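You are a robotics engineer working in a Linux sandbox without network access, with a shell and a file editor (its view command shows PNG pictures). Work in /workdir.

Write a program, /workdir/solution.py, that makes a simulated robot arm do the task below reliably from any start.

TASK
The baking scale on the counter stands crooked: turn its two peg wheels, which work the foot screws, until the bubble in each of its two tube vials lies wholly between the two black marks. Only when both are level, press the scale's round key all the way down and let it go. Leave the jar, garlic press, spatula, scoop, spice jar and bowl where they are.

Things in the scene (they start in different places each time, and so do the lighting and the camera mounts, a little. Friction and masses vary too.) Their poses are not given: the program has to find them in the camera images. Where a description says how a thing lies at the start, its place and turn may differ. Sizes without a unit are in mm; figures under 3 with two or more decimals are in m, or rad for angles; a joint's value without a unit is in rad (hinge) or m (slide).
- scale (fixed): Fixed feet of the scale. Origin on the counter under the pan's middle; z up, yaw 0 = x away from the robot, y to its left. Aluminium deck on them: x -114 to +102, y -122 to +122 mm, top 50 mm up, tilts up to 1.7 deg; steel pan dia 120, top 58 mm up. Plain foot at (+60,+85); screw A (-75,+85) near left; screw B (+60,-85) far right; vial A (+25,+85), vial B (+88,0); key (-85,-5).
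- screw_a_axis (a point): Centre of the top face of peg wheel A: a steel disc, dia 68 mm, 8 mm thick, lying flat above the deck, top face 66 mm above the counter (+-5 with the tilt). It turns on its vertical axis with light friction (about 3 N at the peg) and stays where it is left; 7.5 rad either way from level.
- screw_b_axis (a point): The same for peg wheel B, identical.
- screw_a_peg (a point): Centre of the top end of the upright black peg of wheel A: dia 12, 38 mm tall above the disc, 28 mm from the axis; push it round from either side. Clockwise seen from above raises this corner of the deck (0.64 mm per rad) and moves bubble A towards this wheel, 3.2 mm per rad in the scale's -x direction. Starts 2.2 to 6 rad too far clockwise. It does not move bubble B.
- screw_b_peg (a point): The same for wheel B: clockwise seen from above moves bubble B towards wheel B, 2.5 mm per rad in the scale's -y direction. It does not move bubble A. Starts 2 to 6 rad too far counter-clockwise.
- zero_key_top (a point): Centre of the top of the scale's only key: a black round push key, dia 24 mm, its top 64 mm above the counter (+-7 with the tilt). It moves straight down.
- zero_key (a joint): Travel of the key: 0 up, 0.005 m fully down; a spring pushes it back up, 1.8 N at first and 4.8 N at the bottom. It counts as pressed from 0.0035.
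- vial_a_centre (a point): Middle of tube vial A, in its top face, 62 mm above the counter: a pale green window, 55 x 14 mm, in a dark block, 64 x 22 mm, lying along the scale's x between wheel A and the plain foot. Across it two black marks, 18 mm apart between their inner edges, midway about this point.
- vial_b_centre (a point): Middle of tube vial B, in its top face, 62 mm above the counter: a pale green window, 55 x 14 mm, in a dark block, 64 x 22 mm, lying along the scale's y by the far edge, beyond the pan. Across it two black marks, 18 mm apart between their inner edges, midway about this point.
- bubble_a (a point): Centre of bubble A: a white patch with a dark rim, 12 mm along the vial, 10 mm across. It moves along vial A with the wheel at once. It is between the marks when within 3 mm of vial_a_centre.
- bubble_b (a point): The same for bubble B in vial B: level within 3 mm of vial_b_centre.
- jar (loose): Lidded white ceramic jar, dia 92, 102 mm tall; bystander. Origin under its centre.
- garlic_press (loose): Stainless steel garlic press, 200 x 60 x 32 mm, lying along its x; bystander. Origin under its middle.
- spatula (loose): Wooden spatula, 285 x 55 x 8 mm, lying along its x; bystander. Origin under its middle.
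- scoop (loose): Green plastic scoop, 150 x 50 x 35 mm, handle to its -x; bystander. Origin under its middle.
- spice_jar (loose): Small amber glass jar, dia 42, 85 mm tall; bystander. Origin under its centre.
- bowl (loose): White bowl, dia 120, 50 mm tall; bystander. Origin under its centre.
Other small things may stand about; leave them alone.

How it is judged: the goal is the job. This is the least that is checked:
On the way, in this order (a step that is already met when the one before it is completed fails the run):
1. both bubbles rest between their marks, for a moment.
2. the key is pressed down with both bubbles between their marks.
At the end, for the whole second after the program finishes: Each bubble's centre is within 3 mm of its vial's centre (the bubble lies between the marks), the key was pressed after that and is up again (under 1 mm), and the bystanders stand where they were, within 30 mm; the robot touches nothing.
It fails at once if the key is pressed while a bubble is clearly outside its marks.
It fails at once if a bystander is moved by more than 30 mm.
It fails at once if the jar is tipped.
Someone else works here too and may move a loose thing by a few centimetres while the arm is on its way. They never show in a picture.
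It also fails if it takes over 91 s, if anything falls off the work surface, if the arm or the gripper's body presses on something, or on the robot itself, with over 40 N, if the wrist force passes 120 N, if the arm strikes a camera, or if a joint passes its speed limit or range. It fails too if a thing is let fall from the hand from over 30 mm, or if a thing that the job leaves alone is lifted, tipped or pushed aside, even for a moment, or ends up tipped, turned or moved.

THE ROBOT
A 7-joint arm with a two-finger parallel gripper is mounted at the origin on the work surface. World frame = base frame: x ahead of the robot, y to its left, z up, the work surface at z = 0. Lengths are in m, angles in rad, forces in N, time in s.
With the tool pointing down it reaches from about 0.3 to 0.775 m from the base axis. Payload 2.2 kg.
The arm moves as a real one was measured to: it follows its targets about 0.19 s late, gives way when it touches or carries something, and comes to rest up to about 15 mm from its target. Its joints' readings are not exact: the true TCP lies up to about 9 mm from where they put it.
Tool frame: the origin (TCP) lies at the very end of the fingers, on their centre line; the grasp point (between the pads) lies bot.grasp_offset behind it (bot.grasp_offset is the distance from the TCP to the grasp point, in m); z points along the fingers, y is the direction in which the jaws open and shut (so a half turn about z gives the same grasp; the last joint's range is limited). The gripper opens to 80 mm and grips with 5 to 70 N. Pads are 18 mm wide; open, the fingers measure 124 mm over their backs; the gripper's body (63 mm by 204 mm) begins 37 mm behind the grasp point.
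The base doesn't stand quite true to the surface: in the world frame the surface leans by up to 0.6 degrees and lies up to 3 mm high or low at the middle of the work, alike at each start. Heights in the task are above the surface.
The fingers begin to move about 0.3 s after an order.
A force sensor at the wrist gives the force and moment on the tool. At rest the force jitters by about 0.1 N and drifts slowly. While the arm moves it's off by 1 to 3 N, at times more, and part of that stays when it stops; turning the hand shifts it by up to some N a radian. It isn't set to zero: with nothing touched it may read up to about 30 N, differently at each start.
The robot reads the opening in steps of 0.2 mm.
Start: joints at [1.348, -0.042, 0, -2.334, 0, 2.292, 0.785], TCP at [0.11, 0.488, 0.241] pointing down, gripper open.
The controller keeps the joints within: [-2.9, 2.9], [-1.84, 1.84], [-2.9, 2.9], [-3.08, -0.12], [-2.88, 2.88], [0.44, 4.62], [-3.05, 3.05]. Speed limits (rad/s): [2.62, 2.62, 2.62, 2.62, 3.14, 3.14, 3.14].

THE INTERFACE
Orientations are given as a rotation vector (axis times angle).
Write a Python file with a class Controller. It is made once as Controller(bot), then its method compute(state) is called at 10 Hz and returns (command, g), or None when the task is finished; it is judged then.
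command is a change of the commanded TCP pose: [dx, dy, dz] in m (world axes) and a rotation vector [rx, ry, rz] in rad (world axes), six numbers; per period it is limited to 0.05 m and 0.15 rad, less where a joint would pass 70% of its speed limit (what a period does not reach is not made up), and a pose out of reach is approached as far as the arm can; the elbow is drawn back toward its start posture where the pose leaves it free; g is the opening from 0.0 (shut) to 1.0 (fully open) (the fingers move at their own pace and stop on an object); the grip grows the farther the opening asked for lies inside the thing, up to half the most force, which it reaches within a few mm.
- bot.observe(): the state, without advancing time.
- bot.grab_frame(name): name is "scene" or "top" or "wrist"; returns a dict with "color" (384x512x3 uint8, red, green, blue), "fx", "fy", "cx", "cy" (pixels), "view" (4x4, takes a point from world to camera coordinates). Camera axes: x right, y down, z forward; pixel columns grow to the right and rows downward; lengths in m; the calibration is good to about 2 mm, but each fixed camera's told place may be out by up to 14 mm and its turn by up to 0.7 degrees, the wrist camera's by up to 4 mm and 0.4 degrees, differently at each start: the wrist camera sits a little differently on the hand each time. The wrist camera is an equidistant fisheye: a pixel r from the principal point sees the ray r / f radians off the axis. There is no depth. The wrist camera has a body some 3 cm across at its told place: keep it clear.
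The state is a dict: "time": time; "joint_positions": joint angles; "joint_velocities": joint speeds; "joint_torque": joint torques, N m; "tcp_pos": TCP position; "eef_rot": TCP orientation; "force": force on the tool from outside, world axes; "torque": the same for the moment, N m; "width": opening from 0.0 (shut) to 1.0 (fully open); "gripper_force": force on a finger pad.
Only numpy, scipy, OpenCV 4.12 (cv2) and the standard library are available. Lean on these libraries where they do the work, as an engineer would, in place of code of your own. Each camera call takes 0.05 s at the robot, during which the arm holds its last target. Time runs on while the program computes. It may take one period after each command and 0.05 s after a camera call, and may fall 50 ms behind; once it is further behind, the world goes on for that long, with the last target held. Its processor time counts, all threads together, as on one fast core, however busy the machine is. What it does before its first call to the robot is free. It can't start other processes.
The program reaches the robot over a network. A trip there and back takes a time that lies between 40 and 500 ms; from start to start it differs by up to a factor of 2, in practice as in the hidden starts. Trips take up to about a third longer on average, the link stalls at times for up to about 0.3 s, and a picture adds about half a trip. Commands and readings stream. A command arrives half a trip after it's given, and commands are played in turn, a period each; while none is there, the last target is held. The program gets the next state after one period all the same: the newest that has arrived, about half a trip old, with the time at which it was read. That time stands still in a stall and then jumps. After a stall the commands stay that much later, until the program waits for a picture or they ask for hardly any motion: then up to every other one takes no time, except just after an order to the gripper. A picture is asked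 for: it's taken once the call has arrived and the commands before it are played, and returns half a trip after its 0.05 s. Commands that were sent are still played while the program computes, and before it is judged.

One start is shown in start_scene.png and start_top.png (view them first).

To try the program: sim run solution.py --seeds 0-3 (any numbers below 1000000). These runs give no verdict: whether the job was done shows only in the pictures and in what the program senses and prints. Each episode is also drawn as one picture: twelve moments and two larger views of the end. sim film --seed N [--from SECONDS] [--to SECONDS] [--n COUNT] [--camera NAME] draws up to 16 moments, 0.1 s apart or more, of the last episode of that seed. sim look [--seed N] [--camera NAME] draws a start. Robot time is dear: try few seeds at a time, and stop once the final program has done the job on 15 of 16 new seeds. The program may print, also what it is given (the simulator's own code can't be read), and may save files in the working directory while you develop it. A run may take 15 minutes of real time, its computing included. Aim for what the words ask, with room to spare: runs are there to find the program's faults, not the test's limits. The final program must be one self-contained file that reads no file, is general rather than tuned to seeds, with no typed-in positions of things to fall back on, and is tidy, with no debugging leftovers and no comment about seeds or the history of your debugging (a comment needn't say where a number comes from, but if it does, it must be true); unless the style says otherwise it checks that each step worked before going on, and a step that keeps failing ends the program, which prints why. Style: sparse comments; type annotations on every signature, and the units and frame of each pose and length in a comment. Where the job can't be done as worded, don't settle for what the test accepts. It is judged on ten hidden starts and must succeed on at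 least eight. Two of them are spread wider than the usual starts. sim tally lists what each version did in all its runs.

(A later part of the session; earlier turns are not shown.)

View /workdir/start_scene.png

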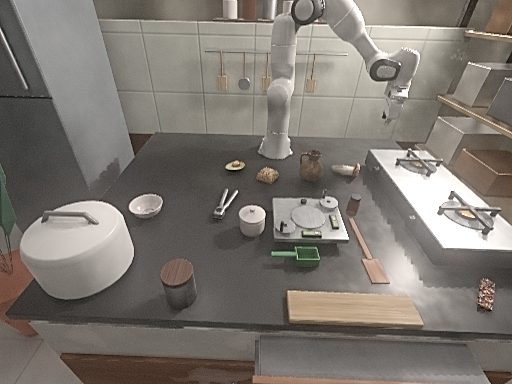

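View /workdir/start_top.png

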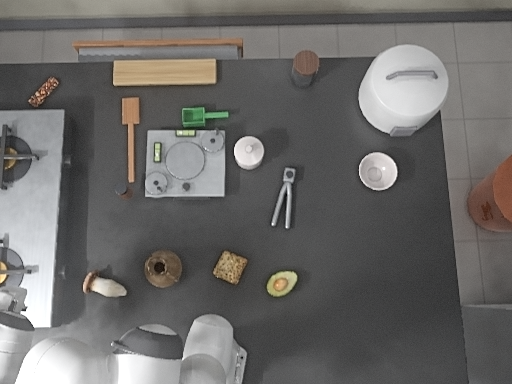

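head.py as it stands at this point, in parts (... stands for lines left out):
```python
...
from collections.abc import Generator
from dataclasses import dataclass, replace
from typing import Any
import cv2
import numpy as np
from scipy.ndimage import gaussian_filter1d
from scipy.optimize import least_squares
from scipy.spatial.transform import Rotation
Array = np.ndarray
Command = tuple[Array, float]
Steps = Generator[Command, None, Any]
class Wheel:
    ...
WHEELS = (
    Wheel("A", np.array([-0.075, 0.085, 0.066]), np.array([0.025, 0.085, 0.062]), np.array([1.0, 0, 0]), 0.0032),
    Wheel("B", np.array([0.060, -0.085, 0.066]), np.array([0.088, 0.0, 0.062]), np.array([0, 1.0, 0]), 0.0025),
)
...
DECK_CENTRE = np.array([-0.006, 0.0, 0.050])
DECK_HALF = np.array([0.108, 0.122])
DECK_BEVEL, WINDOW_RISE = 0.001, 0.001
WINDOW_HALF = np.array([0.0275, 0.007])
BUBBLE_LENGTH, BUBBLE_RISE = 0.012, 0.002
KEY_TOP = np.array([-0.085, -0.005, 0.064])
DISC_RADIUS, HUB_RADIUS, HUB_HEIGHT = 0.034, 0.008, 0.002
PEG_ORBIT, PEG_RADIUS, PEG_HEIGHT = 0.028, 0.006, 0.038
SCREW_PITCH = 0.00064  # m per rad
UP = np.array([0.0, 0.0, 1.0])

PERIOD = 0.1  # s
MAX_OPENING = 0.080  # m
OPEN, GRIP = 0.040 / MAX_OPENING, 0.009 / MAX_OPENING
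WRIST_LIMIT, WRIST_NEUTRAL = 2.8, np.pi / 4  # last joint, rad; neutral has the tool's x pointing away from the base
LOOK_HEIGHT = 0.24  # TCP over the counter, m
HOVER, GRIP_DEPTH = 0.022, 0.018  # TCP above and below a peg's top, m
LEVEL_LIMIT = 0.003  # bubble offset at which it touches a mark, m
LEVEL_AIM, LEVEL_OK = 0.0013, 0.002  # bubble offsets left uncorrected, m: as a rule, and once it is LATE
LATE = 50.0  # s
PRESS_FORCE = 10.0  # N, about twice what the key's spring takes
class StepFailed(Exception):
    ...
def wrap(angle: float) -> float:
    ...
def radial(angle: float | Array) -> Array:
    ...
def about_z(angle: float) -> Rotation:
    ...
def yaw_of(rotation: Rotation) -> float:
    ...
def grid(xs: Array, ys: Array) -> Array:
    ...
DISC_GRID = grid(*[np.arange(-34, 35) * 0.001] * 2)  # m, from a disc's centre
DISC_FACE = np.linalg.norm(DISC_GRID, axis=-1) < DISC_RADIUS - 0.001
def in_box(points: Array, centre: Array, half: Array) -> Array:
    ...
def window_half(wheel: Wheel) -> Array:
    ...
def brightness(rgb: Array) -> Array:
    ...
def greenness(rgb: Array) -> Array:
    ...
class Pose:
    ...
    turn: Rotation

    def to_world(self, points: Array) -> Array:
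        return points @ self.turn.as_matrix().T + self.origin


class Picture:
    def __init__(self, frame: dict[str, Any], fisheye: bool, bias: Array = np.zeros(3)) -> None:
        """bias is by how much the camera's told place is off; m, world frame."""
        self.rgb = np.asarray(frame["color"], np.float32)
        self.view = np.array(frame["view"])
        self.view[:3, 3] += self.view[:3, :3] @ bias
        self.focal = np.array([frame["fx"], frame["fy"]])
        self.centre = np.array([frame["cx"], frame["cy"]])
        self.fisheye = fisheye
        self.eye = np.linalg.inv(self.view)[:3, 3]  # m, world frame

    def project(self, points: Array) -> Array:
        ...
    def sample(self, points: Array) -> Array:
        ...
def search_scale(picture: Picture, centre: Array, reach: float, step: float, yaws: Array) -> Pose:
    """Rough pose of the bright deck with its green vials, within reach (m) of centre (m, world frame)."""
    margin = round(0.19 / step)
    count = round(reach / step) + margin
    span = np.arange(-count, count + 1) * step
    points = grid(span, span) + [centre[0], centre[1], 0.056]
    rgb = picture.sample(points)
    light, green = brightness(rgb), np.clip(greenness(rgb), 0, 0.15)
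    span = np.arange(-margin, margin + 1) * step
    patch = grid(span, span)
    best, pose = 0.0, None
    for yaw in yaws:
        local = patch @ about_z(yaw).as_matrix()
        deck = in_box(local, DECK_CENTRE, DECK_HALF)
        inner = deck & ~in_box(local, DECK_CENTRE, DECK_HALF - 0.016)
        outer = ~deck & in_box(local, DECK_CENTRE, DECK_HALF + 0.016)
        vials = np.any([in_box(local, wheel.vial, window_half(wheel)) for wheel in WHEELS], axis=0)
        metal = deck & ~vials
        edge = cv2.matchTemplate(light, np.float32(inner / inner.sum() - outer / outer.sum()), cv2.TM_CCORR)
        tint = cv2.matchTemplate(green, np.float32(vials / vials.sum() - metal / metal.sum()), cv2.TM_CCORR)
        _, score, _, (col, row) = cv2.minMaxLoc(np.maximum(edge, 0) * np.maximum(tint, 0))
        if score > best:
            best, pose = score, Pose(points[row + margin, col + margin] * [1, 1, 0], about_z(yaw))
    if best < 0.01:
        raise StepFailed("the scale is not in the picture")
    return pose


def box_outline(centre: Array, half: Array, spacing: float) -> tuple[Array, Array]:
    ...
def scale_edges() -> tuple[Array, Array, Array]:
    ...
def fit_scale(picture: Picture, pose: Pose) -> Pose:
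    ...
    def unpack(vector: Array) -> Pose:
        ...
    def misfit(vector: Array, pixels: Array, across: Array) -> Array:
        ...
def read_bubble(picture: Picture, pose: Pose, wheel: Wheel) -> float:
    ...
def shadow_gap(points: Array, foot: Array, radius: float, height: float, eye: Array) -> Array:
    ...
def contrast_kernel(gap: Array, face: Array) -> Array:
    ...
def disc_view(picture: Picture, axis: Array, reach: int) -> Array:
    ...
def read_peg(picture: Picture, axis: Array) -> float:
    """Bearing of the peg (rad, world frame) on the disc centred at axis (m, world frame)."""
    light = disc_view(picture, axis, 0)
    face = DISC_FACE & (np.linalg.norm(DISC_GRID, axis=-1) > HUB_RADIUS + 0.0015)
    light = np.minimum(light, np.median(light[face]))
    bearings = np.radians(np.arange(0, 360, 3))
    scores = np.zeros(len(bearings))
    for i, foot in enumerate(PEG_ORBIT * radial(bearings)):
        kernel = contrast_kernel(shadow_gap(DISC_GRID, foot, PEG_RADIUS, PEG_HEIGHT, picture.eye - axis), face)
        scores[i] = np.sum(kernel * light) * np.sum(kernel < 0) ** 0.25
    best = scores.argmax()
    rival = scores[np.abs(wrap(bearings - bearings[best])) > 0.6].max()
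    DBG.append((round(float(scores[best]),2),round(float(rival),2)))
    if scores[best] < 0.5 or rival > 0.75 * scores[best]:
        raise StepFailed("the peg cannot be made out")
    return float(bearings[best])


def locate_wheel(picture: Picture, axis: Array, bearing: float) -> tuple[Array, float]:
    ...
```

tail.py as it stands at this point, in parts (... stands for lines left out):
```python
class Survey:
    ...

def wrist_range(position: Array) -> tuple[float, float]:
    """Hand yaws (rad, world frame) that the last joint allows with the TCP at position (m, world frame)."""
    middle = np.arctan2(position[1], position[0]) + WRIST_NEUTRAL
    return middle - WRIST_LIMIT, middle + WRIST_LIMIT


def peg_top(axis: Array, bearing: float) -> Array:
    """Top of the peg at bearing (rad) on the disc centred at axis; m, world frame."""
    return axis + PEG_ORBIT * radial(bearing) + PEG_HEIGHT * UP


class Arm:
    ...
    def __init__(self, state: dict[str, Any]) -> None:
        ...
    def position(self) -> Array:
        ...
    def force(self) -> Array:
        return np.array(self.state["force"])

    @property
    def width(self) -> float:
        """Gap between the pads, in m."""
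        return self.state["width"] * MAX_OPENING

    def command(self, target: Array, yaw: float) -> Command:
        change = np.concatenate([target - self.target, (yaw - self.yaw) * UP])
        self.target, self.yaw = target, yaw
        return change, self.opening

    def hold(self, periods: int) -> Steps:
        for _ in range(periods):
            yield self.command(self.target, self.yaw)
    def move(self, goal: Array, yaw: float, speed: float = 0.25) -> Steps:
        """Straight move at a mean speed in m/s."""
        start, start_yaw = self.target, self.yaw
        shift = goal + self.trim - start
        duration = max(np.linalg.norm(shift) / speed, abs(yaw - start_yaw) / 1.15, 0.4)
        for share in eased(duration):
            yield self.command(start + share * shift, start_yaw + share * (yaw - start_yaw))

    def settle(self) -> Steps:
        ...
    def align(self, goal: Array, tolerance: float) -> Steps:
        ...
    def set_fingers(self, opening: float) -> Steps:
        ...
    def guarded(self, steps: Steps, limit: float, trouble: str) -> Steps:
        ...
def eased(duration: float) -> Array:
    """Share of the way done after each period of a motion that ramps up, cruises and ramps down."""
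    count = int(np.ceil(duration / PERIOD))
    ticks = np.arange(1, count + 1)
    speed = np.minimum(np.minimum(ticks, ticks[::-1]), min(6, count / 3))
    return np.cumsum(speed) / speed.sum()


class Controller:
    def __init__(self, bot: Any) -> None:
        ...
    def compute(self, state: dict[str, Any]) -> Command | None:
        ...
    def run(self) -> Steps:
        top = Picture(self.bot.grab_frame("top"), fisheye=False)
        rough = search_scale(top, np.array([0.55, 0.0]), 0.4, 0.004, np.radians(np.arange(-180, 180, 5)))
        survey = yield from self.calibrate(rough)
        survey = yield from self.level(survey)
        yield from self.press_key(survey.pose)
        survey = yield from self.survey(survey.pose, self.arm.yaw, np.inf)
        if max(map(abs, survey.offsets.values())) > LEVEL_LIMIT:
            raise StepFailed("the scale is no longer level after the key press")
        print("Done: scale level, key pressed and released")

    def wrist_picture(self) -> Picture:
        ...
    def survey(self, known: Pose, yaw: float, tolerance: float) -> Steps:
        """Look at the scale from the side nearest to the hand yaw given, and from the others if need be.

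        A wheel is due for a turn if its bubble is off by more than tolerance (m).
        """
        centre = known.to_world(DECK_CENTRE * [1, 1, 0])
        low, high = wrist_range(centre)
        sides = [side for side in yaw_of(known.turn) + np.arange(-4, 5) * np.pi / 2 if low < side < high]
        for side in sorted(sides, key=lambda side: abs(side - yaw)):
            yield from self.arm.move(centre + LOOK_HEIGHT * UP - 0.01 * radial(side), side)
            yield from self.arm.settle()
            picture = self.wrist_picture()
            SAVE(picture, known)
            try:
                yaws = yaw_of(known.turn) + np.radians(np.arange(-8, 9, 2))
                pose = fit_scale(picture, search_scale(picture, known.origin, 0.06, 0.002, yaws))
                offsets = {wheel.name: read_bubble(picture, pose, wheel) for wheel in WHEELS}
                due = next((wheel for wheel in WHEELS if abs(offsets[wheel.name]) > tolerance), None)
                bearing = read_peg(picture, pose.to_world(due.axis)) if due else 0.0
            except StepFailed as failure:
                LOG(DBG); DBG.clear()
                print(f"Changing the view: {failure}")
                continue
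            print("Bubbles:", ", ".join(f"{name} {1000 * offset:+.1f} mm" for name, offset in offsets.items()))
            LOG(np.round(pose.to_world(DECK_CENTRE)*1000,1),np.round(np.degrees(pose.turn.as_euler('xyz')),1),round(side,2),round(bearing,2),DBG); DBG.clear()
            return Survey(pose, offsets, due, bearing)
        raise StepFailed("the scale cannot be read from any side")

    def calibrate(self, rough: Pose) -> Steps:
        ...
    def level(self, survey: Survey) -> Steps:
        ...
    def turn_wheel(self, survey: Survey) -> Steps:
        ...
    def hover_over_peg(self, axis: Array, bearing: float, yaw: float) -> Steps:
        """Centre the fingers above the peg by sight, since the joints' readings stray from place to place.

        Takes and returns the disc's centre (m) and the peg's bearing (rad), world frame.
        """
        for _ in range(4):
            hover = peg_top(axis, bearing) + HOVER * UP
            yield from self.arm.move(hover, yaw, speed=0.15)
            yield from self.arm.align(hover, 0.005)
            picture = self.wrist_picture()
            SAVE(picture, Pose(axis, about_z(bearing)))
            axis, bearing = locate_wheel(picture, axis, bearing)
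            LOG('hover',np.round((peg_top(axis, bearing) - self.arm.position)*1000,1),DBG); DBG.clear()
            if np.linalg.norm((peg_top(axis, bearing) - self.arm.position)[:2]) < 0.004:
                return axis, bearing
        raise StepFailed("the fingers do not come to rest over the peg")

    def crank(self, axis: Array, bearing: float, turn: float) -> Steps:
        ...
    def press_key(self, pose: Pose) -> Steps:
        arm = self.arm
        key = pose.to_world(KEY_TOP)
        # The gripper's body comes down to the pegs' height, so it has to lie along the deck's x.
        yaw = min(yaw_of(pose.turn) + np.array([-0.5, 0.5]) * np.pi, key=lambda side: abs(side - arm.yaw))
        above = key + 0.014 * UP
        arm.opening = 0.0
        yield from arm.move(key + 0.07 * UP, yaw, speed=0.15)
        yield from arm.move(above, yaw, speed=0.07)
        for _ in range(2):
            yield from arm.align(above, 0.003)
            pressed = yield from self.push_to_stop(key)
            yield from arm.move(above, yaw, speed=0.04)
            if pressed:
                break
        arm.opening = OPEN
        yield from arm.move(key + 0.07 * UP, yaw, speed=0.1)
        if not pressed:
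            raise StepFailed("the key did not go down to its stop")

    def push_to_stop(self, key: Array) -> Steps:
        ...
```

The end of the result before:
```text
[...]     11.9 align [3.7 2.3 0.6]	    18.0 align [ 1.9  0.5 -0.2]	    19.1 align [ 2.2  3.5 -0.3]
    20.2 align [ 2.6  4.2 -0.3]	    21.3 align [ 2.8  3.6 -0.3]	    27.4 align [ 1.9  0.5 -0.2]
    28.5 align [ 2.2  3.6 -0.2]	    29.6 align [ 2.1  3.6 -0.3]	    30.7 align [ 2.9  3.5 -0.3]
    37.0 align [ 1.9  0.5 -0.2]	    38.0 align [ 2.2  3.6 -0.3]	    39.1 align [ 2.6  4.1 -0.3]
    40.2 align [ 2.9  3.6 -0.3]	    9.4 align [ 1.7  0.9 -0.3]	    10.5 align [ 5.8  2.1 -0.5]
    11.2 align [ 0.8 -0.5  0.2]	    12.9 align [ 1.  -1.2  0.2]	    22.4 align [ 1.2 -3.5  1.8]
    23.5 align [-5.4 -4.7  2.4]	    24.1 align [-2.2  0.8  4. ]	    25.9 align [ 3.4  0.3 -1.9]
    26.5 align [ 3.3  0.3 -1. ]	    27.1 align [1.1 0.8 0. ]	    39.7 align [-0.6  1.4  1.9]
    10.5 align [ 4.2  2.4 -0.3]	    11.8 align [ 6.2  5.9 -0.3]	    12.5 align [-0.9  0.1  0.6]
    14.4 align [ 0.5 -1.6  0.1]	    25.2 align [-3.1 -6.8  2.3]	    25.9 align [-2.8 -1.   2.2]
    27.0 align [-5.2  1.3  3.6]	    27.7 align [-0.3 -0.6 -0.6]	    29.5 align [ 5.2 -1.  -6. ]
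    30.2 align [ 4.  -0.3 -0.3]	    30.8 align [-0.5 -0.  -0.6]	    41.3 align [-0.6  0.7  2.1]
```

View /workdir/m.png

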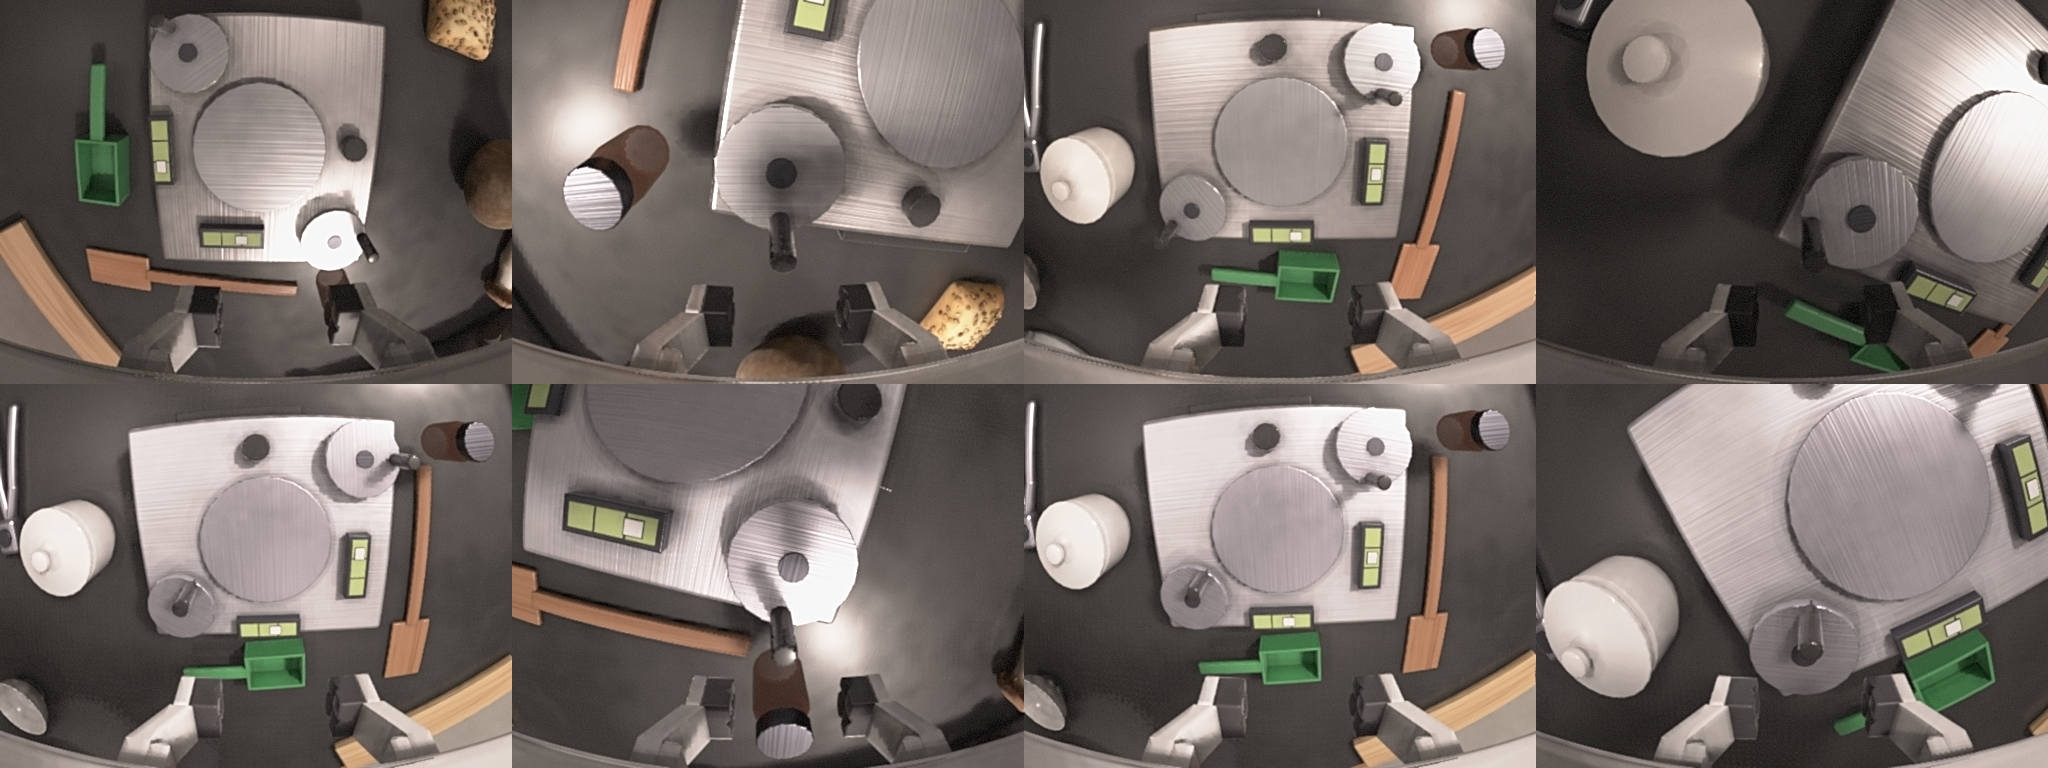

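```bash
cd /workdir; python3 - <<'E'
import re
s=open('head.py').read(); t=open('tail.py').read()
def rep(x,a,b):
    assert x.count(a)==1,(a,x.count(a)); return x.replace(a,b)
s=rep(s,"= 2.8, np.pi","= 2.75, np.pi")
s=rep(s,"scores[best] < 0.5","scores[best] < 0.35")
s=rep(s,"bias: Array = np.zeros(3)","bias: Array")
t=rep(t,"fisheye=False)","fisheye=False, bias=np.zeros(3))")
t=rep(t,"rough = search_scale(top, np.array([0.55, 0.0]), 0.4, 0.004,","rough = search_scale(top, WORKSPACE_CENTRE, WORKSPACE_HALF, 0.004,")
s=rep(s,"PERIOD = 0.1  # s\n","PERIOD = 0.1  # s\nWORKSPACE_CENTRE, WORKSPACE_HALF = np.array([0.55, 0.0]), 0.4  # square searched for the scale; m, world frame\n")
s=rep(s,"0.009 / MAX_OPENING\n","0.009 / MAX_OPENING  # around a peg, and squeezing it\n")
t=rep(t,"""            if np.linalg.norm((peg_top(axis, bearing) - self.arm.position)[:2]) < 0.004:
""","""            if np.linalg.norm((peg_top(axis, bearing) - hover)[:2]) < 0.0035:
""")
t=rep(t,"the fingers do not come to rest over the peg","the close views of the peg do not agree")
t=rep(t,'''def peg_top(''','''def square_yaws(direction: float, spacing: float, position: Array, nearest: float) -> list[float]:
    """Reachable hand yaws at multiples of spacing from direction, those close to nearest first.

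    Angles in rad and the TCP's position in m, world frame.
    """
    low, high = wrist_range(position)
    yaws = [yaw for yaw in direction + np.arange(-5, 6) * spacing if low < yaw < high]
    return sorted(yaws, key=lambda yaw: abs(yaw - nearest))


def peg_top(''')
t=rep(t,'''        low, high = wrist_range(centre)
        sides = [side for side in yaw_of(known.turn) + np.arange(-4, 5) * np.pi / 2 if low < side < high]
        for side in sorted(sides, key=lambda side: abs(side - yaw)):
''','''        for side in square_yaws(yaw_of(known.turn), np.pi / 2, centre, yaw):
''')
t=rep(t,"min(yaw_of(pose.turn) + np.array([-0.5, 0.5]) * np.pi, key=lambda side: abs(side - arm.yaw))","square_yaws(yaw_of(pose.turn) + np.pi / 2, np.pi, key, arm.yaw)[0]")
t=rep(t,"key + 0.014 * UP","key + 0.018 * UP")
t=rep(t,"nearest to the hand yaw given,","nearest to yaw (rad, world frame),")
t=rep(t,'''        """Straight move at a mean speed in m/s."""''','''        """Straight move to goal (m) and yaw (rad), world frame, at a mean speed in m/s."""''')
t=rep(t,'''    def command(self, target: Array, yaw: float) -> Command:
''','''    def command(self, target: Array, yaw: float) -> Command:
        """One period's command to target (m) and yaw (rad), world frame."""
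''')
t=rep(t,"of a motion that ramps up, cruises and ramps down","of a motion of duration (s) with ramps at both ends")
s=rep(s,'''"""Rough pose of the bright deck with its green vials, within reach (m) of centre (m, world frame)."""''','''"""Rough pose of the bright deck with its green vials.

    Tries each of yaws (rad) on a grid of step (m) within reach (m) of centre (m), world frame.
    """''')
open('head.py','w').write(s); open('tail.py','w').write(t)
x=s+t
x=x.replace("        peak = 0\n","")
x="".join(l for l in x.splitlines(True) if not re.match(r"\s*(LOG\(|DBG|SAVE\(|SNAP\(|TRACE\(|peak = )",l))
open('solution.py','w').write(x)
E
cat solution.py; awk 'length>120' solution.py; python3 -m pyflakes solution.py 2>&1 | head
```

```bash
cd /workdir; sim run solution.py --seeds 12,100-102
```

```text
"""Level the baking scale by cranking its two peg wheels, then press its key.

Lengths are in m, angles in rad, forces in N. Frames: "world" is the robot's base frame;
"deck" is the scale's frame, tilting with its deck; "hand" is the world turned by the hand's yaw.
"""
from collections.abc import Generator
from dataclasses import dataclass, replace
from typing import Any

import cv2
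import numpy as np
from scipy.ndimage import gaussian_filter1d
from scipy.optimize import least_squares
from scipy.spatial.transform import Rotation

Array = np.ndarray
Command = tuple[Array, float]
Steps = Generator[Command, None, Any]


@dataclass(frozen=True)
class Wheel:
    name: str
    axis: Array  # centre of the disc's top face; m, deck frame
    vial: Array  # centre of its vial's top face; m, deck frame
    along: Array  # the way the bubble moves for a counter-clockwise turn; unit vector, deck frame
    gain: float  # bubble travel, m per rad


WHEELS = (
    Wheel("A", np.array([-0.075, 0.085, 0.066]), np.array([0.025, 0.085, 0.062]), np.array([1.0, 0, 0]), 0.0032),
    Wheel("B", np.array([0.060, -0.085, 0.066]), np.array([0.088, 0.0, 0.062]), np.array([0, 1.0, 0]), 0.0025),
)

# Shape of the scale; m, deck frame.
DECK_CENTRE = np.array([-0.006, 0.0, 0.050])
DECK_HALF = np.array([0.108, 0.122])
DECK_BEVEL, WINDOW_RISE = 0.001, 0.001
WINDOW_HALF = np.array([0.0275, 0.007])
BUBBLE_LENGTH, BUBBLE_RISE = 0.012, 0.002
KEY_TOP = np.array([-0.085, -0.005, 0.064])
DISC_RADIUS, HUB_RADIUS, HUB_HEIGHT = 0.034, 0.008, 0.002
PEG_ORBIT, PEG_RADIUS, PEG_HEIGHT = 0.028, 0.006, 0.038
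SCREW_PITCH = 0.00064  # m per rad
UP = np.array([0.0, 0.0, 1.0])

PERIOD = 0.1  # s
WORKSPACE_CENTRE, WORKSPACE_HALF = np.array([0.55, 0.0]), 0.4  # square searched for the scale; m, world frame
MAX_OPENING = 0.080  # m
OPEN, GRIP = 0.040 / MAX_OPENING, 0.009 / MAX_OPENING  # around a peg, and squeezing it
WRIST_LIMIT, WRIST_NEUTRAL = 2.75, np.pi / 4  # last joint, rad; neutral has the tool's x pointing away from the base
LOOK_HEIGHT = 0.24  # TCP over the counter, m
HOVER, GRIP_DEPTH = 0.022, 0.018  # TCP above and below a peg's top, m
LEVEL_LIMIT = 0.003  # bubble offset at which it touches a mark, m
LEVEL_AIM, LEVEL_OK = 0.0013, 0.002  # bubble offsets left uncorrected, m: as a rule, and once it is LATE
LATE = 50.0  # s
PRESS_FORCE = 10.0  # N, about twice what the key's spring takes


class StepFailed(Exception):
    pass


def wrap(angle: float) -> float:
    return (angle + np.pi) % (2 * np.pi) - np.pi


def radial(angle: float | Array) -> Array:
    """Horizontal unit vector(s) at the given angle(s) from x."""
    return np.stack([np.cos(angle), np.sin(angle), np.zeros_like(angle)], axis=-1)


def about_z(angle: float) -> Rotation:
    return Rotation.from_rotvec(angle * UP)


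def yaw_of(rotation: Rotation) -> float:
    x_axis = rotation.as_matrix()[:, 0]
    return float(np.arctan2(x_axis[1], x_axis[0]))


def grid(xs: Array, ys: Array) -> Array:
    """Points (x, y, 0), x along the rows and y along the columns."""
    x, y = np.meshgrid(xs, ys, indexing="ij")
    return np.dstack([x, y, np.zeros_like(x)])


DISC_GRID = grid(*[np.arange(-34, 35) * 0.001] * 2)  # m, from a disc's centre
DISC_FACE = np.linalg.norm(DISC_GRID, axis=-1) < DISC_RADIUS - 0.001


def in_box(points: Array, centre: Array, half: Array) -> Array:
    return np.all(np.abs(points[..., :2] - centre[:2]) <= half, axis=-1)


def window_half(wheel: Wheel) -> Array:
    """Half sizes of the wheel's vial window along the deck's x and y, in m."""
    return WINDOW_HALF if wheel.along[0] else WINDOW_HALF[::-1]


def brightness(rgb: Array) -> Array:
    return np.log(rgb.mean(axis=-1) + 20)


def greenness(rgb: Array) -> Array:
    return (rgb[..., 1] - (rgb[..., 0] + rgb[..., 2]) / 2) / (rgb.mean(axis=-1) + 20)


@dataclass(frozen=True)
class Pose:
    """Deck frame in the world: its origin in m, and its turn."""

    origin: Array
    turn: Rotation

    def to_world(self, points: Array) -> Array:
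        return points @ self.turn.as_matrix().T + self.origin


class Picture:
    def __init__(self, frame: dict[str, Any], fisheye: bool, bias: Array) -> None:
        """bias is by how much the camera's told place is off; m, world frame."""
        self.rgb = np.asarray(frame["color"], np.float32)
        self.view = np.array(frame["view"])
        self.view[:3, 3] += self.view[:3, :3] @ bias
        self.focal = np.array([frame["fx"], frame["fy"]])
        self.centre = np.array([frame["cx"], frame["cy"]])
        self.fisheye = fisheye
        self.eye = np.linalg.inv(self.view)[:3, 3]  # m, world frame

    def project(self, points: Array) -> Array:
        """Pixels of points given in m, world frame."""
        cam = points @ self.view[:3, :3].T + self.view[:3, 3]
        side, depth = cam[..., :2], cam[..., 2:]
        if not self.fisheye:
            return self.centre + self.focal * side / depth
        radius = np.linalg.norm(side, axis=-1, keepdims=True) + 1e-12
        return self.centre + self.focal * side * np.arctan2(radius, depth) / radius

    def sample(self, points: Array) -> Array:
        """Colours at a 2-D array of points given in m, world frame."""
        pixels = self.project(points).astype(np.float32)
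        return cv2.remap(self.rgb, pixels, None, cv2.INTER_LINEAR, borderMode=cv2.BORDER_REPLICATE)


def search_scale(picture: Picture, centre: Array, reach: float, step: float, yaws: Array) -> Pose:
    """Rough pose of the bright deck with its green vials.

    Tries each of yaws (rad) on a grid of step (m) within reach (m) of centre (m), world frame.
    """
    margin = round(0.19 / step)
    count = round(reach / step) + margin
    span = np.arange(-count, count + 1) * step
    points = grid(span, span) + [centre[0], centre[1], 0.056]
    rgb = picture.sample(points)
    light, green = brightness(rgb), np.clip(greenness(rgb), 0, 0.15)
    span = np.arange(-margin, margin + 1) * step
    patch = grid(span, span)
    best, pose = 0.0, None
    for yaw in yaws:
        local = patch @ about_z(yaw).as_matrix()
        deck = in_box(local, DECK_CENTRE, DECK_HALF)
        inner = deck & ~in_box(local, DECK_CENTRE, DECK_HALF - 0.016)
        outer = ~deck & in_box(local, DECK_CENTRE, DECK_HALF + 0.016)
        vials = np.any([in_box(local, wheel.vial, window_half(wheel)) for wheel in WHEELS], axis=0)
        metal = deck & ~vials
        edge = cv2.matchTemplate(light, np.float32(inner / inner.sum() - outer / outer.sum()), cv2.TM_CCORR)
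        tint = cv2.matchTemplate(green, np.float32(vials / vials.sum() - metal / metal.sum()), cv2.TM_CCORR)
        _, score, _, (col, row) = cv2.minMaxLoc(np.maximum(edge, 0) * np.maximum(tint, 0))
        if score > best:
            best, pose = score, Pose(points[row + margin, col + margin] * [1, 1, 0], about_z(yaw))
    if best < 0.01:
        raise StepFailed("the scale is not in the picture")
    return pose


def box_outline(centre: Array, half: Array, spacing: float) -> tuple[Array, Array]:
    """Points on a flat rectangle's sides (m, deck frame) and their outward normals."""
    points, normals = [], []
    for side in range(4):
        normal, tangent = radial(side * np.pi / 2), radial((side + 1) * np.pi / 2)
        out, length = half[side % 2], half[1 - side % 2]
        for shift in np.linspace(-0.75 * length, 0.75 * length, max(5, round(2 * length / spacing))):
            points.append(centre + out * normal + shift * tangent)
            normals.append(normal)
    return np.array(points), np.array(normals)


def scale_edges() -> tuple[Array, Array, Array]:
    """Edge points (m, deck frame), normals towards their dark side, and the part each belongs to."""
    ring = radial(np.linspace(0, 2 * np.pi, 24, endpoint=False))
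    parts = [box_outline(wheel.vial + WINDOW_RISE * UP, window_half(wheel), 0.004) for wheel in WHEELS]
    parts += [(wheel.axis + HUB_HEIGHT * UP + HUB_RADIUS * ring, -ring) for wheel in WHEELS]
    parts.append(box_outline(DECK_CENTRE, DECK_HALF - DECK_BEVEL, 0.015))
    labels = np.concatenate([np.full(len(points), i) for i, (points, _) in enumerate(parts)])
    return np.vstack([part[0] for part in parts]), np.vstack([part[1] for part in parts]), labels


def fit_scale(picture: Picture, pose: Pose) -> Pose:
    """Refine a rough pose by laying the scale's edges on those of a wrist picture."""
    points, normals, labels = scale_edges()

    def unpack(vector: Array) -> Pose:
        return Pose(vector[:3], Rotation.from_rotvec([*vector[3:5], 0]) * about_z(vector[5]))

    def misfit(vector: Array, pixels: Array, across: Array) -> Array:
        error = np.sum((picture.project(unpack(vector).to_world(points)) - pixels) * across, axis=1)
        return np.concatenate([error, vector[3:5] / 0.03])

    vector = np.array([*pose.origin, 0, 0, yaw_of(pose.turn)])
    for reach in (0.004, 0.003, 0.002):  # m to either side of each edge
        pose = unpack(vector)
        shifts = np.arange(-reach, reach + 1e-6, 0.0002)
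        lines = pose.to_world(points[:, None] + shifts[:, None] * normals[:, None])
        profile = picture.sample(lines)[..., 1]
        fall = -gaussian_filter1d(profile, 3, axis=1, order=1, mode="nearest")
        pixels = picture.project(lines[np.arange(len(points)), fall.argmax(axis=1)])
        tangents = picture.project(pose.to_world(points + 0.001 * np.cross(UP, normals)))
        tangents -= picture.project(pose.to_world(points))
        across = tangents[:, ::-1] * [1, -1] / np.linalg.norm(tangents, axis=1, keepdims=True)
        fit = least_squares(misfit, vector, args=(pixels, across), loss="cauchy",
                            f_scale=250 * reach, x_scale="jac", ftol=1e-4)
        vector = fit.x
    matched = np.abs(fit.fun[:len(points)]) < 1.2
    if matched.mean() < 0.6:
        raise StepFailed("the scale's edges do not fit the picture")
    return unpack(vector)


def read_bubble(picture: Picture, pose: Pose, wheel: Wheel) -> float:
    """Offset of the bubble from the middle of its vial, in m along wheel.along."""
    step = 0.0002
    span = np.arange(-160, 161) * step
    across = np.linspace(-0.003, 0.003, 7)[:, None, None] * np.cross(UP, wheel.along)
    strip = wheel.vial + span[:, None] * wheel.along + across

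    green = picture.sample(pose.to_world(strip + WINDOW_RISE * UP)).mean(axis=0)[:, 1]
    slope = gaussian_filter1d(green, 3, order=1)
    ends = [span[np.argmax(-side * slope * (np.abs(span - side * WINDOW_HALF[0]) < 0.002))] for side in (-1, 1)]

    # White stands out from both the green window and the black marks in its weakest channel.
    white = picture.sample(pose.to_world(strip + BUBBLE_RISE * UP)).mean(axis=0).min(axis=-1)
    inside = np.abs(span) < WINDOW_HALF[0]
    window, level = np.percentile(white[inside], [50, 90])
    bubble = np.clip((white - window) / max(level - window, 1), 0, 1) * inside
    near = np.abs(span - span[peak]) < BUBBLE_LENGTH / 2 + 0.001
    length = bubble[near].sum() * step
    if level - window < 20 or not 0.7 < length / BUBBLE_LENGTH < 1.05:
        raise StepFailed(f"bubble {wheel.name} cannot be made out")
    return float(np.average(span[near], weights=bubble[near]) - np.mean(ends))


def shadow_gap(points: Array, foot: Array, radius: float, height: float, eye: Array) -> Array:
    """Distance from points on a disc to the patch of it that an upright cylinder hides from eye.

    All in m, from the disc's centre; negative inside the patch.
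    """
    growth = height / (eye[2] - height)
    lean = (foot - eye)[:2] * growth
    points = (points - foot)[..., :2]
    share = np.clip(points @ lean / (lean @ lean + 1e-12), 0, 1)
    return np.linalg.norm(points - share[..., None] * lean, axis=-1) - radius * (1 + share * growth)


def contrast_kernel(gap: Array, face: Array) -> Array:
    """Weights that respond to a dark patch (gap < 0, in m) in bright surroundings, within the mask face."""
    patch, border = face & (gap < 0), face & (gap > 0.0005) & (gap < 0.003)
    return np.float32(border / border.sum() - patch / patch.sum())


def disc_view(picture: Picture, axis: Array, reach: int) -> Array:
    """Brightness on the level plane about axis (m, world frame), in 1 mm steps, to reach steps past the disc."""
    span = np.arange(-34 - reach, 35 + reach) * 0.001
    return np.float32(brightness(picture.sample(axis + grid(span, span))))


def read_peg(picture: Picture, axis: Array) -> float:
    """Bearing of the peg (rad, world frame) on the disc centred at axis (m, world frame)."""
    light = disc_view(picture, axis, 0)
    face = DISC_FACE & (np.linalg.norm(DISC_GRID, axis=-1) > HUB_RADIUS + 0.0015)
    light = np.minimum(light, np.median(light[face]))
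    bearings = np.radians(np.arange(0, 360, 3))
    scores = np.zeros(len(bearings))
    for i, foot in enumerate(PEG_ORBIT * radial(bearings)):
        kernel = contrast_kernel(shadow_gap(DISC_GRID, foot, PEG_RADIUS, PEG_HEIGHT, picture.eye - axis), face)
        scores[i] = np.sum(kernel * light) * np.sum(kernel < 0) ** 0.25
    best = scores.argmax()
    rival = scores[np.abs(wrap(bearings - bearings[best])) > 0.6].max()
    if scores[best] < 0.35 or rival > 0.75 * scores[best]:
        raise StepFailed("the peg cannot be made out")
    return float(bearings[best])


def locate_wheel(picture: Picture, axis: Array, bearing: float) -> tuple[Array, float]:
    """Refine a disc's centre (m) and its peg's bearing (rad), world frame, by hub and peg in a close view."""
    for reach in (17, 3):
        light, eye = disc_view(picture, axis, reach), picture.eye - axis
        hub = shadow_gap(DISC_GRID, np.zeros(3), HUB_RADIUS, HUB_HEIGHT, eye)
        matches = []
        for angle in bearing + np.linspace(-0.3, 0.3, 17):
            peg = shadow_gap(DISC_GRID, PEG_ORBIT * radial(angle), PEG_RADIUS, PEG_HEIGHT, eye)
            kernel = contrast_kernel(np.minimum(hub, peg), DISC_FACE)
            _, score, _, (col, row) = cv2.minMaxLoc(cv2.matchTemplate(light, kernel, cv2.TM_CCORR))
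            matches.append((score, row - reach, col - reach, angle))
        score, row, col, bearing = max(matches)
        axis = axis + 0.001 * np.array([row, col, 0])
    if score < 0.12:
        raise StepFailed("the wheel cannot be made out from close by")
    return axis, bearing


@dataclass(frozen=True)
class Survey:
    pose: Pose
    offsets: dict[str, float]  # of each bubble from the middle of its vial, m
    wheel: Wheel | None  # the next one to turn
    bearing: float  # of that wheel's peg from its axis; rad, world frame


def wrist_range(position: Array) -> tuple[float, float]:
    """Hand yaws (rad, world frame) that the last joint allows with the TCP at position (m, world frame)."""
    middle = np.arctan2(position[1], position[0]) + WRIST_NEUTRAL
    return middle - WRIST_LIMIT, middle + WRIST_LIMIT


def square_yaws(direction: float, spacing: float, position: Array, nearest: float) -> list[float]:
    """Reachable hand yaws at multiples of spacing from direction, those close to nearest first.

    Angles in rad and the TCP's position in m, world frame.
    """
    low, high = wrist_range(position)
    yaws = [yaw for yaw in direction + np.arange(-5, 6) * spacing if low < yaw < high]
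    return sorted(yaws, key=lambda yaw: abs(yaw - nearest))


def peg_top(axis: Array, bearing: float) -> Array:
    """Top of the peg at bearing (rad) on the disc centred at axis; m, world frame."""
    return axis + PEG_ORBIT * radial(bearing) + PEG_HEIGHT * UP


class Arm:
    """Motions with the tool pointing down. Positions are of the TCP, in m, world frame."""

    def __init__(self, state: dict[str, Any]) -> None:
        self.state = state
        self.target = np.array(state["tcp_pos"])
        self.yaw = yaw_of(Rotation.from_rotvec(state["eef_rot"]))  # rad, world frame, never wrapped
        self.trim = np.zeros(3)  # added to goals to cancel the arm's sag; m, world frame
        self.opening = OPEN

    @property
    def position(self) -> Array:
        return np.array(self.state["tcp_pos"])

    @property
    def force(self) -> Array:
        return np.array(self.state["force"])

    @property
    def width(self) -> float:
        """Gap between the pads, in m."""
        return self.state["width"] * MAX_OPENING

    def command(self, target: Array, yaw: float) -> Command:
        """One period's command to target (m) and yaw (rad), world frame."""
        change = np.concatenate([target - self.target, (yaw - self.yaw) * UP])
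        self.target, self.yaw = target, yaw
        return change, self.opening

    def hold(self, periods: int) -> Steps:
        for _ in range(periods):
            yield self.command(self.target, self.yaw)

    def move(self, goal: Array, yaw: float, speed: float = 0.25) -> Steps:
        """Straight move to goal (m) and yaw (rad), world frame, at a mean speed in m/s."""
        start, start_yaw = self.target, self.yaw
        shift = goal + self.trim - start
        duration = max(np.linalg.norm(shift) / speed, abs(yaw - start_yaw) / 1.15, 0.4)
        for share in eased(duration):
            yield self.command(start + share * shift, start_yaw + share * (yaw - start_yaw))

    def settle(self) -> Steps:
        yield from self.hold(4)
        for _ in range(15):
            before = self.state
            yield from self.hold(1)
            elapsed = self.state["time"] - before["time"]
            slow = np.linalg.norm(self.position - before["tcp_pos"]) < 0.006 * elapsed
            if slow and abs(self.state["joint_velocities"][6]) < 0.05:
                return

    def align(self, goal: Array, tolerance: float) -> Steps:
        """Take up the distance by which the arm rests off goal, down to tolerance (m)."""
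        for _ in range(4):
            yield from self.settle()
            error = goal - self.position
            if np.linalg.norm(error) < tolerance:
                return
            self.trim = self.trim + error
            yield self.command(self.target + np.clip(error, -0.02, 0.02), self.yaw)
        yield from self.settle()
        if np.linalg.norm(goal - self.position) > 2 * tolerance:
            raise StepFailed("the arm does not reach its goal")

    def set_fingers(self, opening: float) -> Steps:
        self.opening = opening
        yield from self.hold(6)
        for _ in range(15):
            before = self.state
            yield from self.hold(1)
            if self.state["time"] > before["time"] and abs(self.state["width"] - before["width"]) < 0.004:
                return

    def guarded(self, steps: Steps, limit: float, trouble: str) -> Steps:
        """Run steps, giving up if the force on the tool changes by more than limit (N)."""
        rest = self.force
        for command in steps:
            yield command
            if np.linalg.norm(self.force - rest) > limit:
                raise StepFailed(trouble)


def eased(duration: float) -> Array:
    """Share of the way done after each period of a motion of duration (s) with ramps at both ends."""
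    count = int(np.ceil(duration / PERIOD))
    ticks = np.arange(1, count + 1)
    speed = np.minimum(np.minimum(ticks, ticks[::-1]), min(6, count / 3))
    return np.cumsum(speed) / speed.sum()


class Controller:
    def __init__(self, bot: Any) -> None:
        self.bot = bot
        self.arm = Arm(bot.observe())
        self.camera_bias = np.zeros(3)  # by how much the wrist camera misplaces things; m, hand frame
        self.steps = self.run()

    def compute(self, state: dict[str, Any]) -> Command | None:
        self.arm.state = state
        try:
            return next(self.steps, None)
        except StepFailed as failure:
            print(f"Stopped: {failure}")
            return None

    def run(self) -> Steps:
        top = Picture(self.bot.grab_frame("top"), fisheye=False, bias=np.zeros(3))
        rough = search_scale(top, WORKSPACE_CENTRE, WORKSPACE_HALF, 0.004, np.radians(np.arange(-180, 180, 5)))
        survey = yield from self.calibrate(rough)
        survey = yield from self.level(survey)
        yield from self.press_key(survey.pose)
        survey = yield from self.survey(survey.pose, self.arm.yaw, np.inf)
        if max(map(abs, survey.offsets.values())) > LEVEL_LIMIT:
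            raise StepFailed("the scale is no longer level after the key press")
        print("Done: scale level, key pressed and released")

    def wrist_picture(self) -> Picture:
        bias = about_z(self.arm.yaw).apply(self.camera_bias)
        return Picture(self.bot.grab_frame("wrist"), fisheye=True, bias=bias)

    def survey(self, known: Pose, yaw: float, tolerance: float) -> Steps:
        """Look at the scale from the side nearest to yaw (rad, world frame), and from the others if need be.

        A wheel is due for a turn if its bubble is off by more than tolerance (m).
        """
        centre = known.to_world(DECK_CENTRE * [1, 1, 0])
        for side in square_yaws(yaw_of(known.turn), np.pi / 2, centre, yaw):
            yield from self.arm.move(centre + LOOK_HEIGHT * UP - 0.01 * radial(side), side)
            yield from self.arm.settle()
            picture = self.wrist_picture()
            try:
                yaws = yaw_of(known.turn) + np.radians(np.arange(-8, 9, 2))
                pose = fit_scale(picture, search_scale(picture, known.origin, 0.06, 0.002, yaws))
                offsets = {wheel.name: read_bubble(picture, pose, wheel) for wheel in WHEELS}
                due = next((wheel for wheel in WHEELS if abs(offsets[wheel.name]) > tolerance), None)
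                bearing = read_peg(picture, pose.to_world(due.axis)) if due else 0.0
            except StepFailed as failure:
                print(f"Changing the view: {failure}")
                continue
            print("Bubbles:", ", ".join(f"{name} {1000 * offset:+.1f} mm" for name, offset in offsets.items()))
            return Survey(pose, offsets, due, bearing)
        raise StepFailed("the scale cannot be read from any side")

    def calibrate(self, rough: Pose) -> Steps:
        """Find the wrist camera's sideways bias from two views, since it turns with the hand."""
        first = yield from self.survey(rough, self.arm.yaw, np.inf)
        first_yaw = self.arm.yaw
        low, _ = wrist_range(rough.origin)
        other_side = first_yaw - np.pi if first_yaw - np.pi > low else first_yaw + np.pi
        second = yield from self.survey(first.pose, other_side, LEVEL_AIM)
        swing = (about_z(self.arm.yaw).as_matrix() - about_z(first_yaw).as_matrix())[:2, :2]
        gap = second.pose.to_world(DECK_CENTRE) - first.pose.to_world(DECK_CENTRE)
        self.camera_bias[:2] = np.linalg.pinv(swing) @ gap[:2]
        pose = Pose(second.pose.origin - about_z(self.arm.yaw).apply(self.camera_bias), second.pose.turn)
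        return replace(second, pose=pose)

    def level(self, survey: Survey) -> Steps:
        turns = {wheel.name: 0 for wheel in WHEELS}
        while survey.wheel:
            wheel = survey.wheel
            if turns[wheel.name] == 4:
                raise StepFailed(f"wheel {wheel.name} does not bring its bubble between the marks")
            turns[wheel.name] += 1
            next_view = yield from self.turn_wheel(survey)
            tolerance = LEVEL_AIM if self.arm.state["time"] < LATE else LEVEL_OK
            survey = yield from self.survey(survey.pose, next_view, tolerance)
        return survey

    def turn_wheel(self, survey: Survey) -> Steps:
        """Grip the due wheel's peg and carry it round, the hand turning with it so that it does not slip.

        Returns the hand yaw (rad, world frame) from which to look next.
        """
        arm, wheel = self.arm, survey.wheel
        axis = survey.pose.to_world(wheel.axis)
        low, high = wrist_range(axis)
        turn = float(np.clip(-survey.offsets[wheel.name] / wheel.gain, low - high, high - low))

        # Jaws along the peg's path keep the hand's sweep smallest; the wrist's range comes first.
        ideal = survey.bearing + np.arange(-5, 6) * np.pi
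        possible = np.clip(ideal, low - min(turn, 0), high - max(turn, 0))
        yaw = possible[np.argmin(10 * np.abs(possible - ideal) + np.abs(possible - arm.yaw))]

        try:
            axis, bearing = yield from self.hover_over_peg(axis, survey.bearing, yaw)
            grip = peg_top(axis, bearing) - GRIP_DEPTH * UP
            yield from arm.guarded(arm.move(grip, yaw, speed=0.04), 12, "a finger came down on something")
            yield from arm.guarded(arm.align(grip, 0.003), 12, "a finger came down on something")
            yield from arm.set_fingers(GRIP)
            if abs(arm.width - 2 * PEG_RADIUS) > 0.002:
                raise StepFailed("the peg is not between the pads")
            yield from arm.guarded(self.crank(axis, bearing, turn), 40, "the wheel resists")
            next_view = arm.yaw
        except StepFailed as failure:
            print(f"Wheel {wheel.name} not turned as planned: {failure}")
            next_view = arm.yaw + np.pi / 2
        yield from arm.set_fingers(OPEN)
        yield from arm.move(arm.position + (GRIP_DEPTH + HOVER) * UP, arm.yaw, speed=0.08)
        return next_view

    def hover_over_peg(self, axis: Array, bearing: float, yaw: float) -> Steps:
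        """Centre the fingers above the peg by sight, since the joints' readings stray from place to place.

        Takes and returns the disc's centre (m) and the peg's bearing (rad), world frame.
        """
        for _ in range(4):
            hover = peg_top(axis, bearing) + HOVER * UP
            yield from self.arm.move(hover, yaw, speed=0.15)
            yield from self.arm.align(hover, 0.005)
            picture = self.wrist_picture()
            axis, bearing = locate_wheel(picture, axis, bearing)
            if np.linalg.norm((peg_top(axis, bearing) - hover)[:2]) < 0.0035:
                return axis, bearing
        raise StepFailed("the close views of the peg do not agree")

    def crank(self, axis: Array, bearing: float, turn: float) -> Steps:
        """Carry the gripped peg by turn (rad, counter-clockwise) from bearing about axis (m, world frame)."""
        arm, yaw = self.arm, self.arm.yaw
        for angle in turn * eased(abs(turn) / 1.1 + 0.5):
            grip = peg_top(axis, bearing + angle) - (GRIP_DEPTH + SCREW_PITCH * angle) * UP
            yield arm.command(grip + arm.trim, yaw + angle)
        yield from arm.hold(3)

    def press_key(self, pose: Pose) -> Steps:
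        arm = self.arm
        key = pose.to_world(KEY_TOP)
        # The gripper's body comes down to the pegs' height, so it has to lie along the deck's x.
        yaw = square_yaws(yaw_of(pose.turn) + np.pi / 2, np.pi, key, arm.yaw)[0]
        above = key + 0.018 * UP
        arm.opening = 0.0
        yield from arm.move(key + 0.07 * UP, yaw, speed=0.15)
        yield from arm.move(above, yaw, speed=0.07)
        for _ in range(2):
            yield from arm.align(above, 0.003)
            pressed = yield from self.push_to_stop(key)
            yield from arm.move(above, yaw, speed=0.04)
            if pressed:
                break
        arm.opening = OPEN
        yield from arm.move(key + 0.07 * UP, yaw, speed=0.1)
        if not pressed:
            raise StepFailed("the key did not go down to its stop")

    def push_to_stop(self, key: Array) -> Steps:
        """Push down on the key's top (m, world frame); returns whether it gave way and then bottomed out."""
        arm = self.arm
        rest = arm.force[2]
        record = []
        while arm.force[2] - rest < PRESS_FORCE and arm.target[2] - arm.trim[2] > key[2] - 0.04:
            yield arm.command(arm.target - 0.001 * UP, arm.yaw)
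            record.append((arm.position[2], arm.force[2] - rest))
        yield from arm.hold(6)
        heights, forces = np.array(record).T
        to_go = heights - arm.position[2]
        in_travel = (to_go > 0.0015) & (to_go < 0.004)
        spring = np.median(forces[in_travel]) if in_travel.any() else 0.0
        force = arm.force[2] - rest
        print(f"Key: {spring:.1f} N on the way down, {force:.1f} N at the stop")
        return 1.2 < spring < 0.65 * PRESS_FORCE < force
solution.py:246:31: undefined name 'peak'
```

```text
seed 12: stopped at 3.52 s: the program stopped with an error, or used up its computing time (3.52 s, 0.12 s of it while the program computed)
  peaks (forces smoothed over 0.04 s; joint_speed as a share of its limit): {'wrist_N': 1.05, 'joint_speed': 0.28}
  printed:
    Traceback (most recent call last):
      File "/workdir/solution.py", line 441, in compute
        return next(self.steps, None)
      File "/workdir/solution.py", line 449, in run
        survey = yield from self.calibrate(rough)
                 ^^^^^^^^^^^^^^^^^^^^^^^^^^^^^^^^
      File "/workdir/solution.py", line 486, in calibrate
        first = yield from self.survey(rough, self.arm.yaw, np.inf)
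                ^^^^^^^^^^^^^^^^^^^^^^^^^^^^^^^^^^^^^^^^^^^^^^^^^^^
      File "/workdir/solution.py", line 474, in survey
        offsets = {wheel.name: read_bubble(picture, pose, wheel) for wheel in WHEELS}
                               ~~~~~~~~~~~^^^^^^^^^^^^^^^^^^^^^^
      File "/workdir/solution.py", line 246, in read_bubble
        near = np.abs(span - span[peak]) < BUBBLE_LENGTH / 2 + 0.001
                                  ^^^^
    NameError: name 'peak' is not defined
seed 100: stopped at 3.62 s: the program stopped with an error, or used up its computing time (3.62 s, 0.13 s of it while the program computed)
  peaks (forces smoothed over 0.04 s; joint_speed as a share of its limit): {'wrist_N': 1.05, 'joint_speed': 0.27}
  printed:
    Traceback (most recent call last):
      File "/workdir/solution.py", line 441, in compute
        return next(self.steps, None)
      File "/workdir/solution.py", line 449, in run
        survey = yield from self.calibrate(rough)
                 ^^^^^^^^^^^^^^^^^^^^^^^^^^^^^^^^
      File "/workdir/solution.py", line 486, in calibrate
        first = yield from self.survey(rough, self.arm.yaw, np.inf)
                ^^^^^^^^^^^^^^^^^^^^^^^^^^^^^^^^^^^^^^^^^^^^^^^^^^^
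      File "/workdir/solution.py", line 474, in survey
        offsets = {wheel.name: read_bubble(picture, pose, wheel) for wheel in WHEELS}
                               ~~~~~~~~~~~^^^^^^^^^^^^^^^^^^^^^^
      File "/workdir/solution.py", line 246, in read_bubble
        near = np.abs(span - span[peak]) < BUBBLE_LENGTH / 2 + 0.001
                                  ^^^^
    NameError: name 'peak' is not defined
seed 101: stopped at 3.81 s: the program stopped with an error, or used up its computing time (3.81 s, 0.3 s of it while the program computed)
  peaks (forces smoothed over 0.04 s; joint_speed as a share of its limit): {'wrist_N': 1.05, 'joint_speed': 0.32}
  printed:
    Traceback (most recent call last):
      File "/workdir/solution.py", line 441, in compute
        return next(self.steps, None)
      File "/workdir/solution.py", line 449, in run
        survey = yield from self.calibrate(rough)
                 ^^^^^^^^^^^^^^^^^^^^^^^^^^^^^^^^
      File "/workdir/solution.py", line 486, in calibrate
        first = yield from self.survey(rough, self.arm.yaw, np.inf)
                ^^^^^^^^^^^^^^^^^^^^^^^^^^^^^^^^^^^^^^^^^^^^^^^^^^^
      File "/workdir/solution.py", line 474, in survey
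        offsets = {wheel.name: read_bubble(picture, pose, wheel) for wheel in WHEELS}
                               ~~~~~~~~~~~^^^^^^^^^^^^^^^^^^^^^^
      File "/workdir/solution.py", line 246, in read_bubble
        near = np.abs(span - span[peak]) < BUBBLE_LENGTH / 2 + 0.001
                                  ^^^^
    NameError: name 'peak' is not defined
seed 102: stopped at 3.44 s: the program stopped with an error, or used up its computing time (3.44 s, 0.16 s of it while the program computed)
  peaks (forces smoothed over 0.04 s; joint_speed as a share of its limit): {'wrist_N': 1.04, 'joint_speed': 0.3}
  printed:
    Traceback (most recent call last):
      File "/workdir/solution.py", line 441, in compute
        return next(self.steps, None)
      File "/workdir/solution.py", line 449, in run
        survey = yield from self.calibrate(rough)
                 ^^^^^^^^^^^^^^^^^^^^^^^^^^^^^^^^
      File "/workdir/solution.py", line 486, in calibrate
        first = yield from self.survey(rough, self.arm.yaw, np.inf)
                ^^^^^^^^^^^^^^^^^^^^^^^^^^^^^^^^^^^^^^^^^^^^^^^^^^^
      File "/workdir/solution.py", line 474, in survey
        offsets = {wheel.name: read_bubble(picture, pose, wheel) for wheel in WHEELS}
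                               ~~~~~~~~~~~^^^^^^^^^^^^^^^^^^^^^^
      File "/workdir/solution.py", line 246, in read_bubble
        near = np.abs(span - span[peak]) < BUBBLE_LENGTH / 2 + 0.001
                                  ^^^^
    NameError: name 'peak' is not defined
seed 12 drawn, picture: /workdir/pics/film_19_12.png
seed 100 drawn, picture: /workdir/pics/film_19_100.png
seed 101 drawn, picture: /workdir/pics/film_19_101.png
seed 102 drawn, picture: /workdir/pics/film_19_102.png
4 run
```

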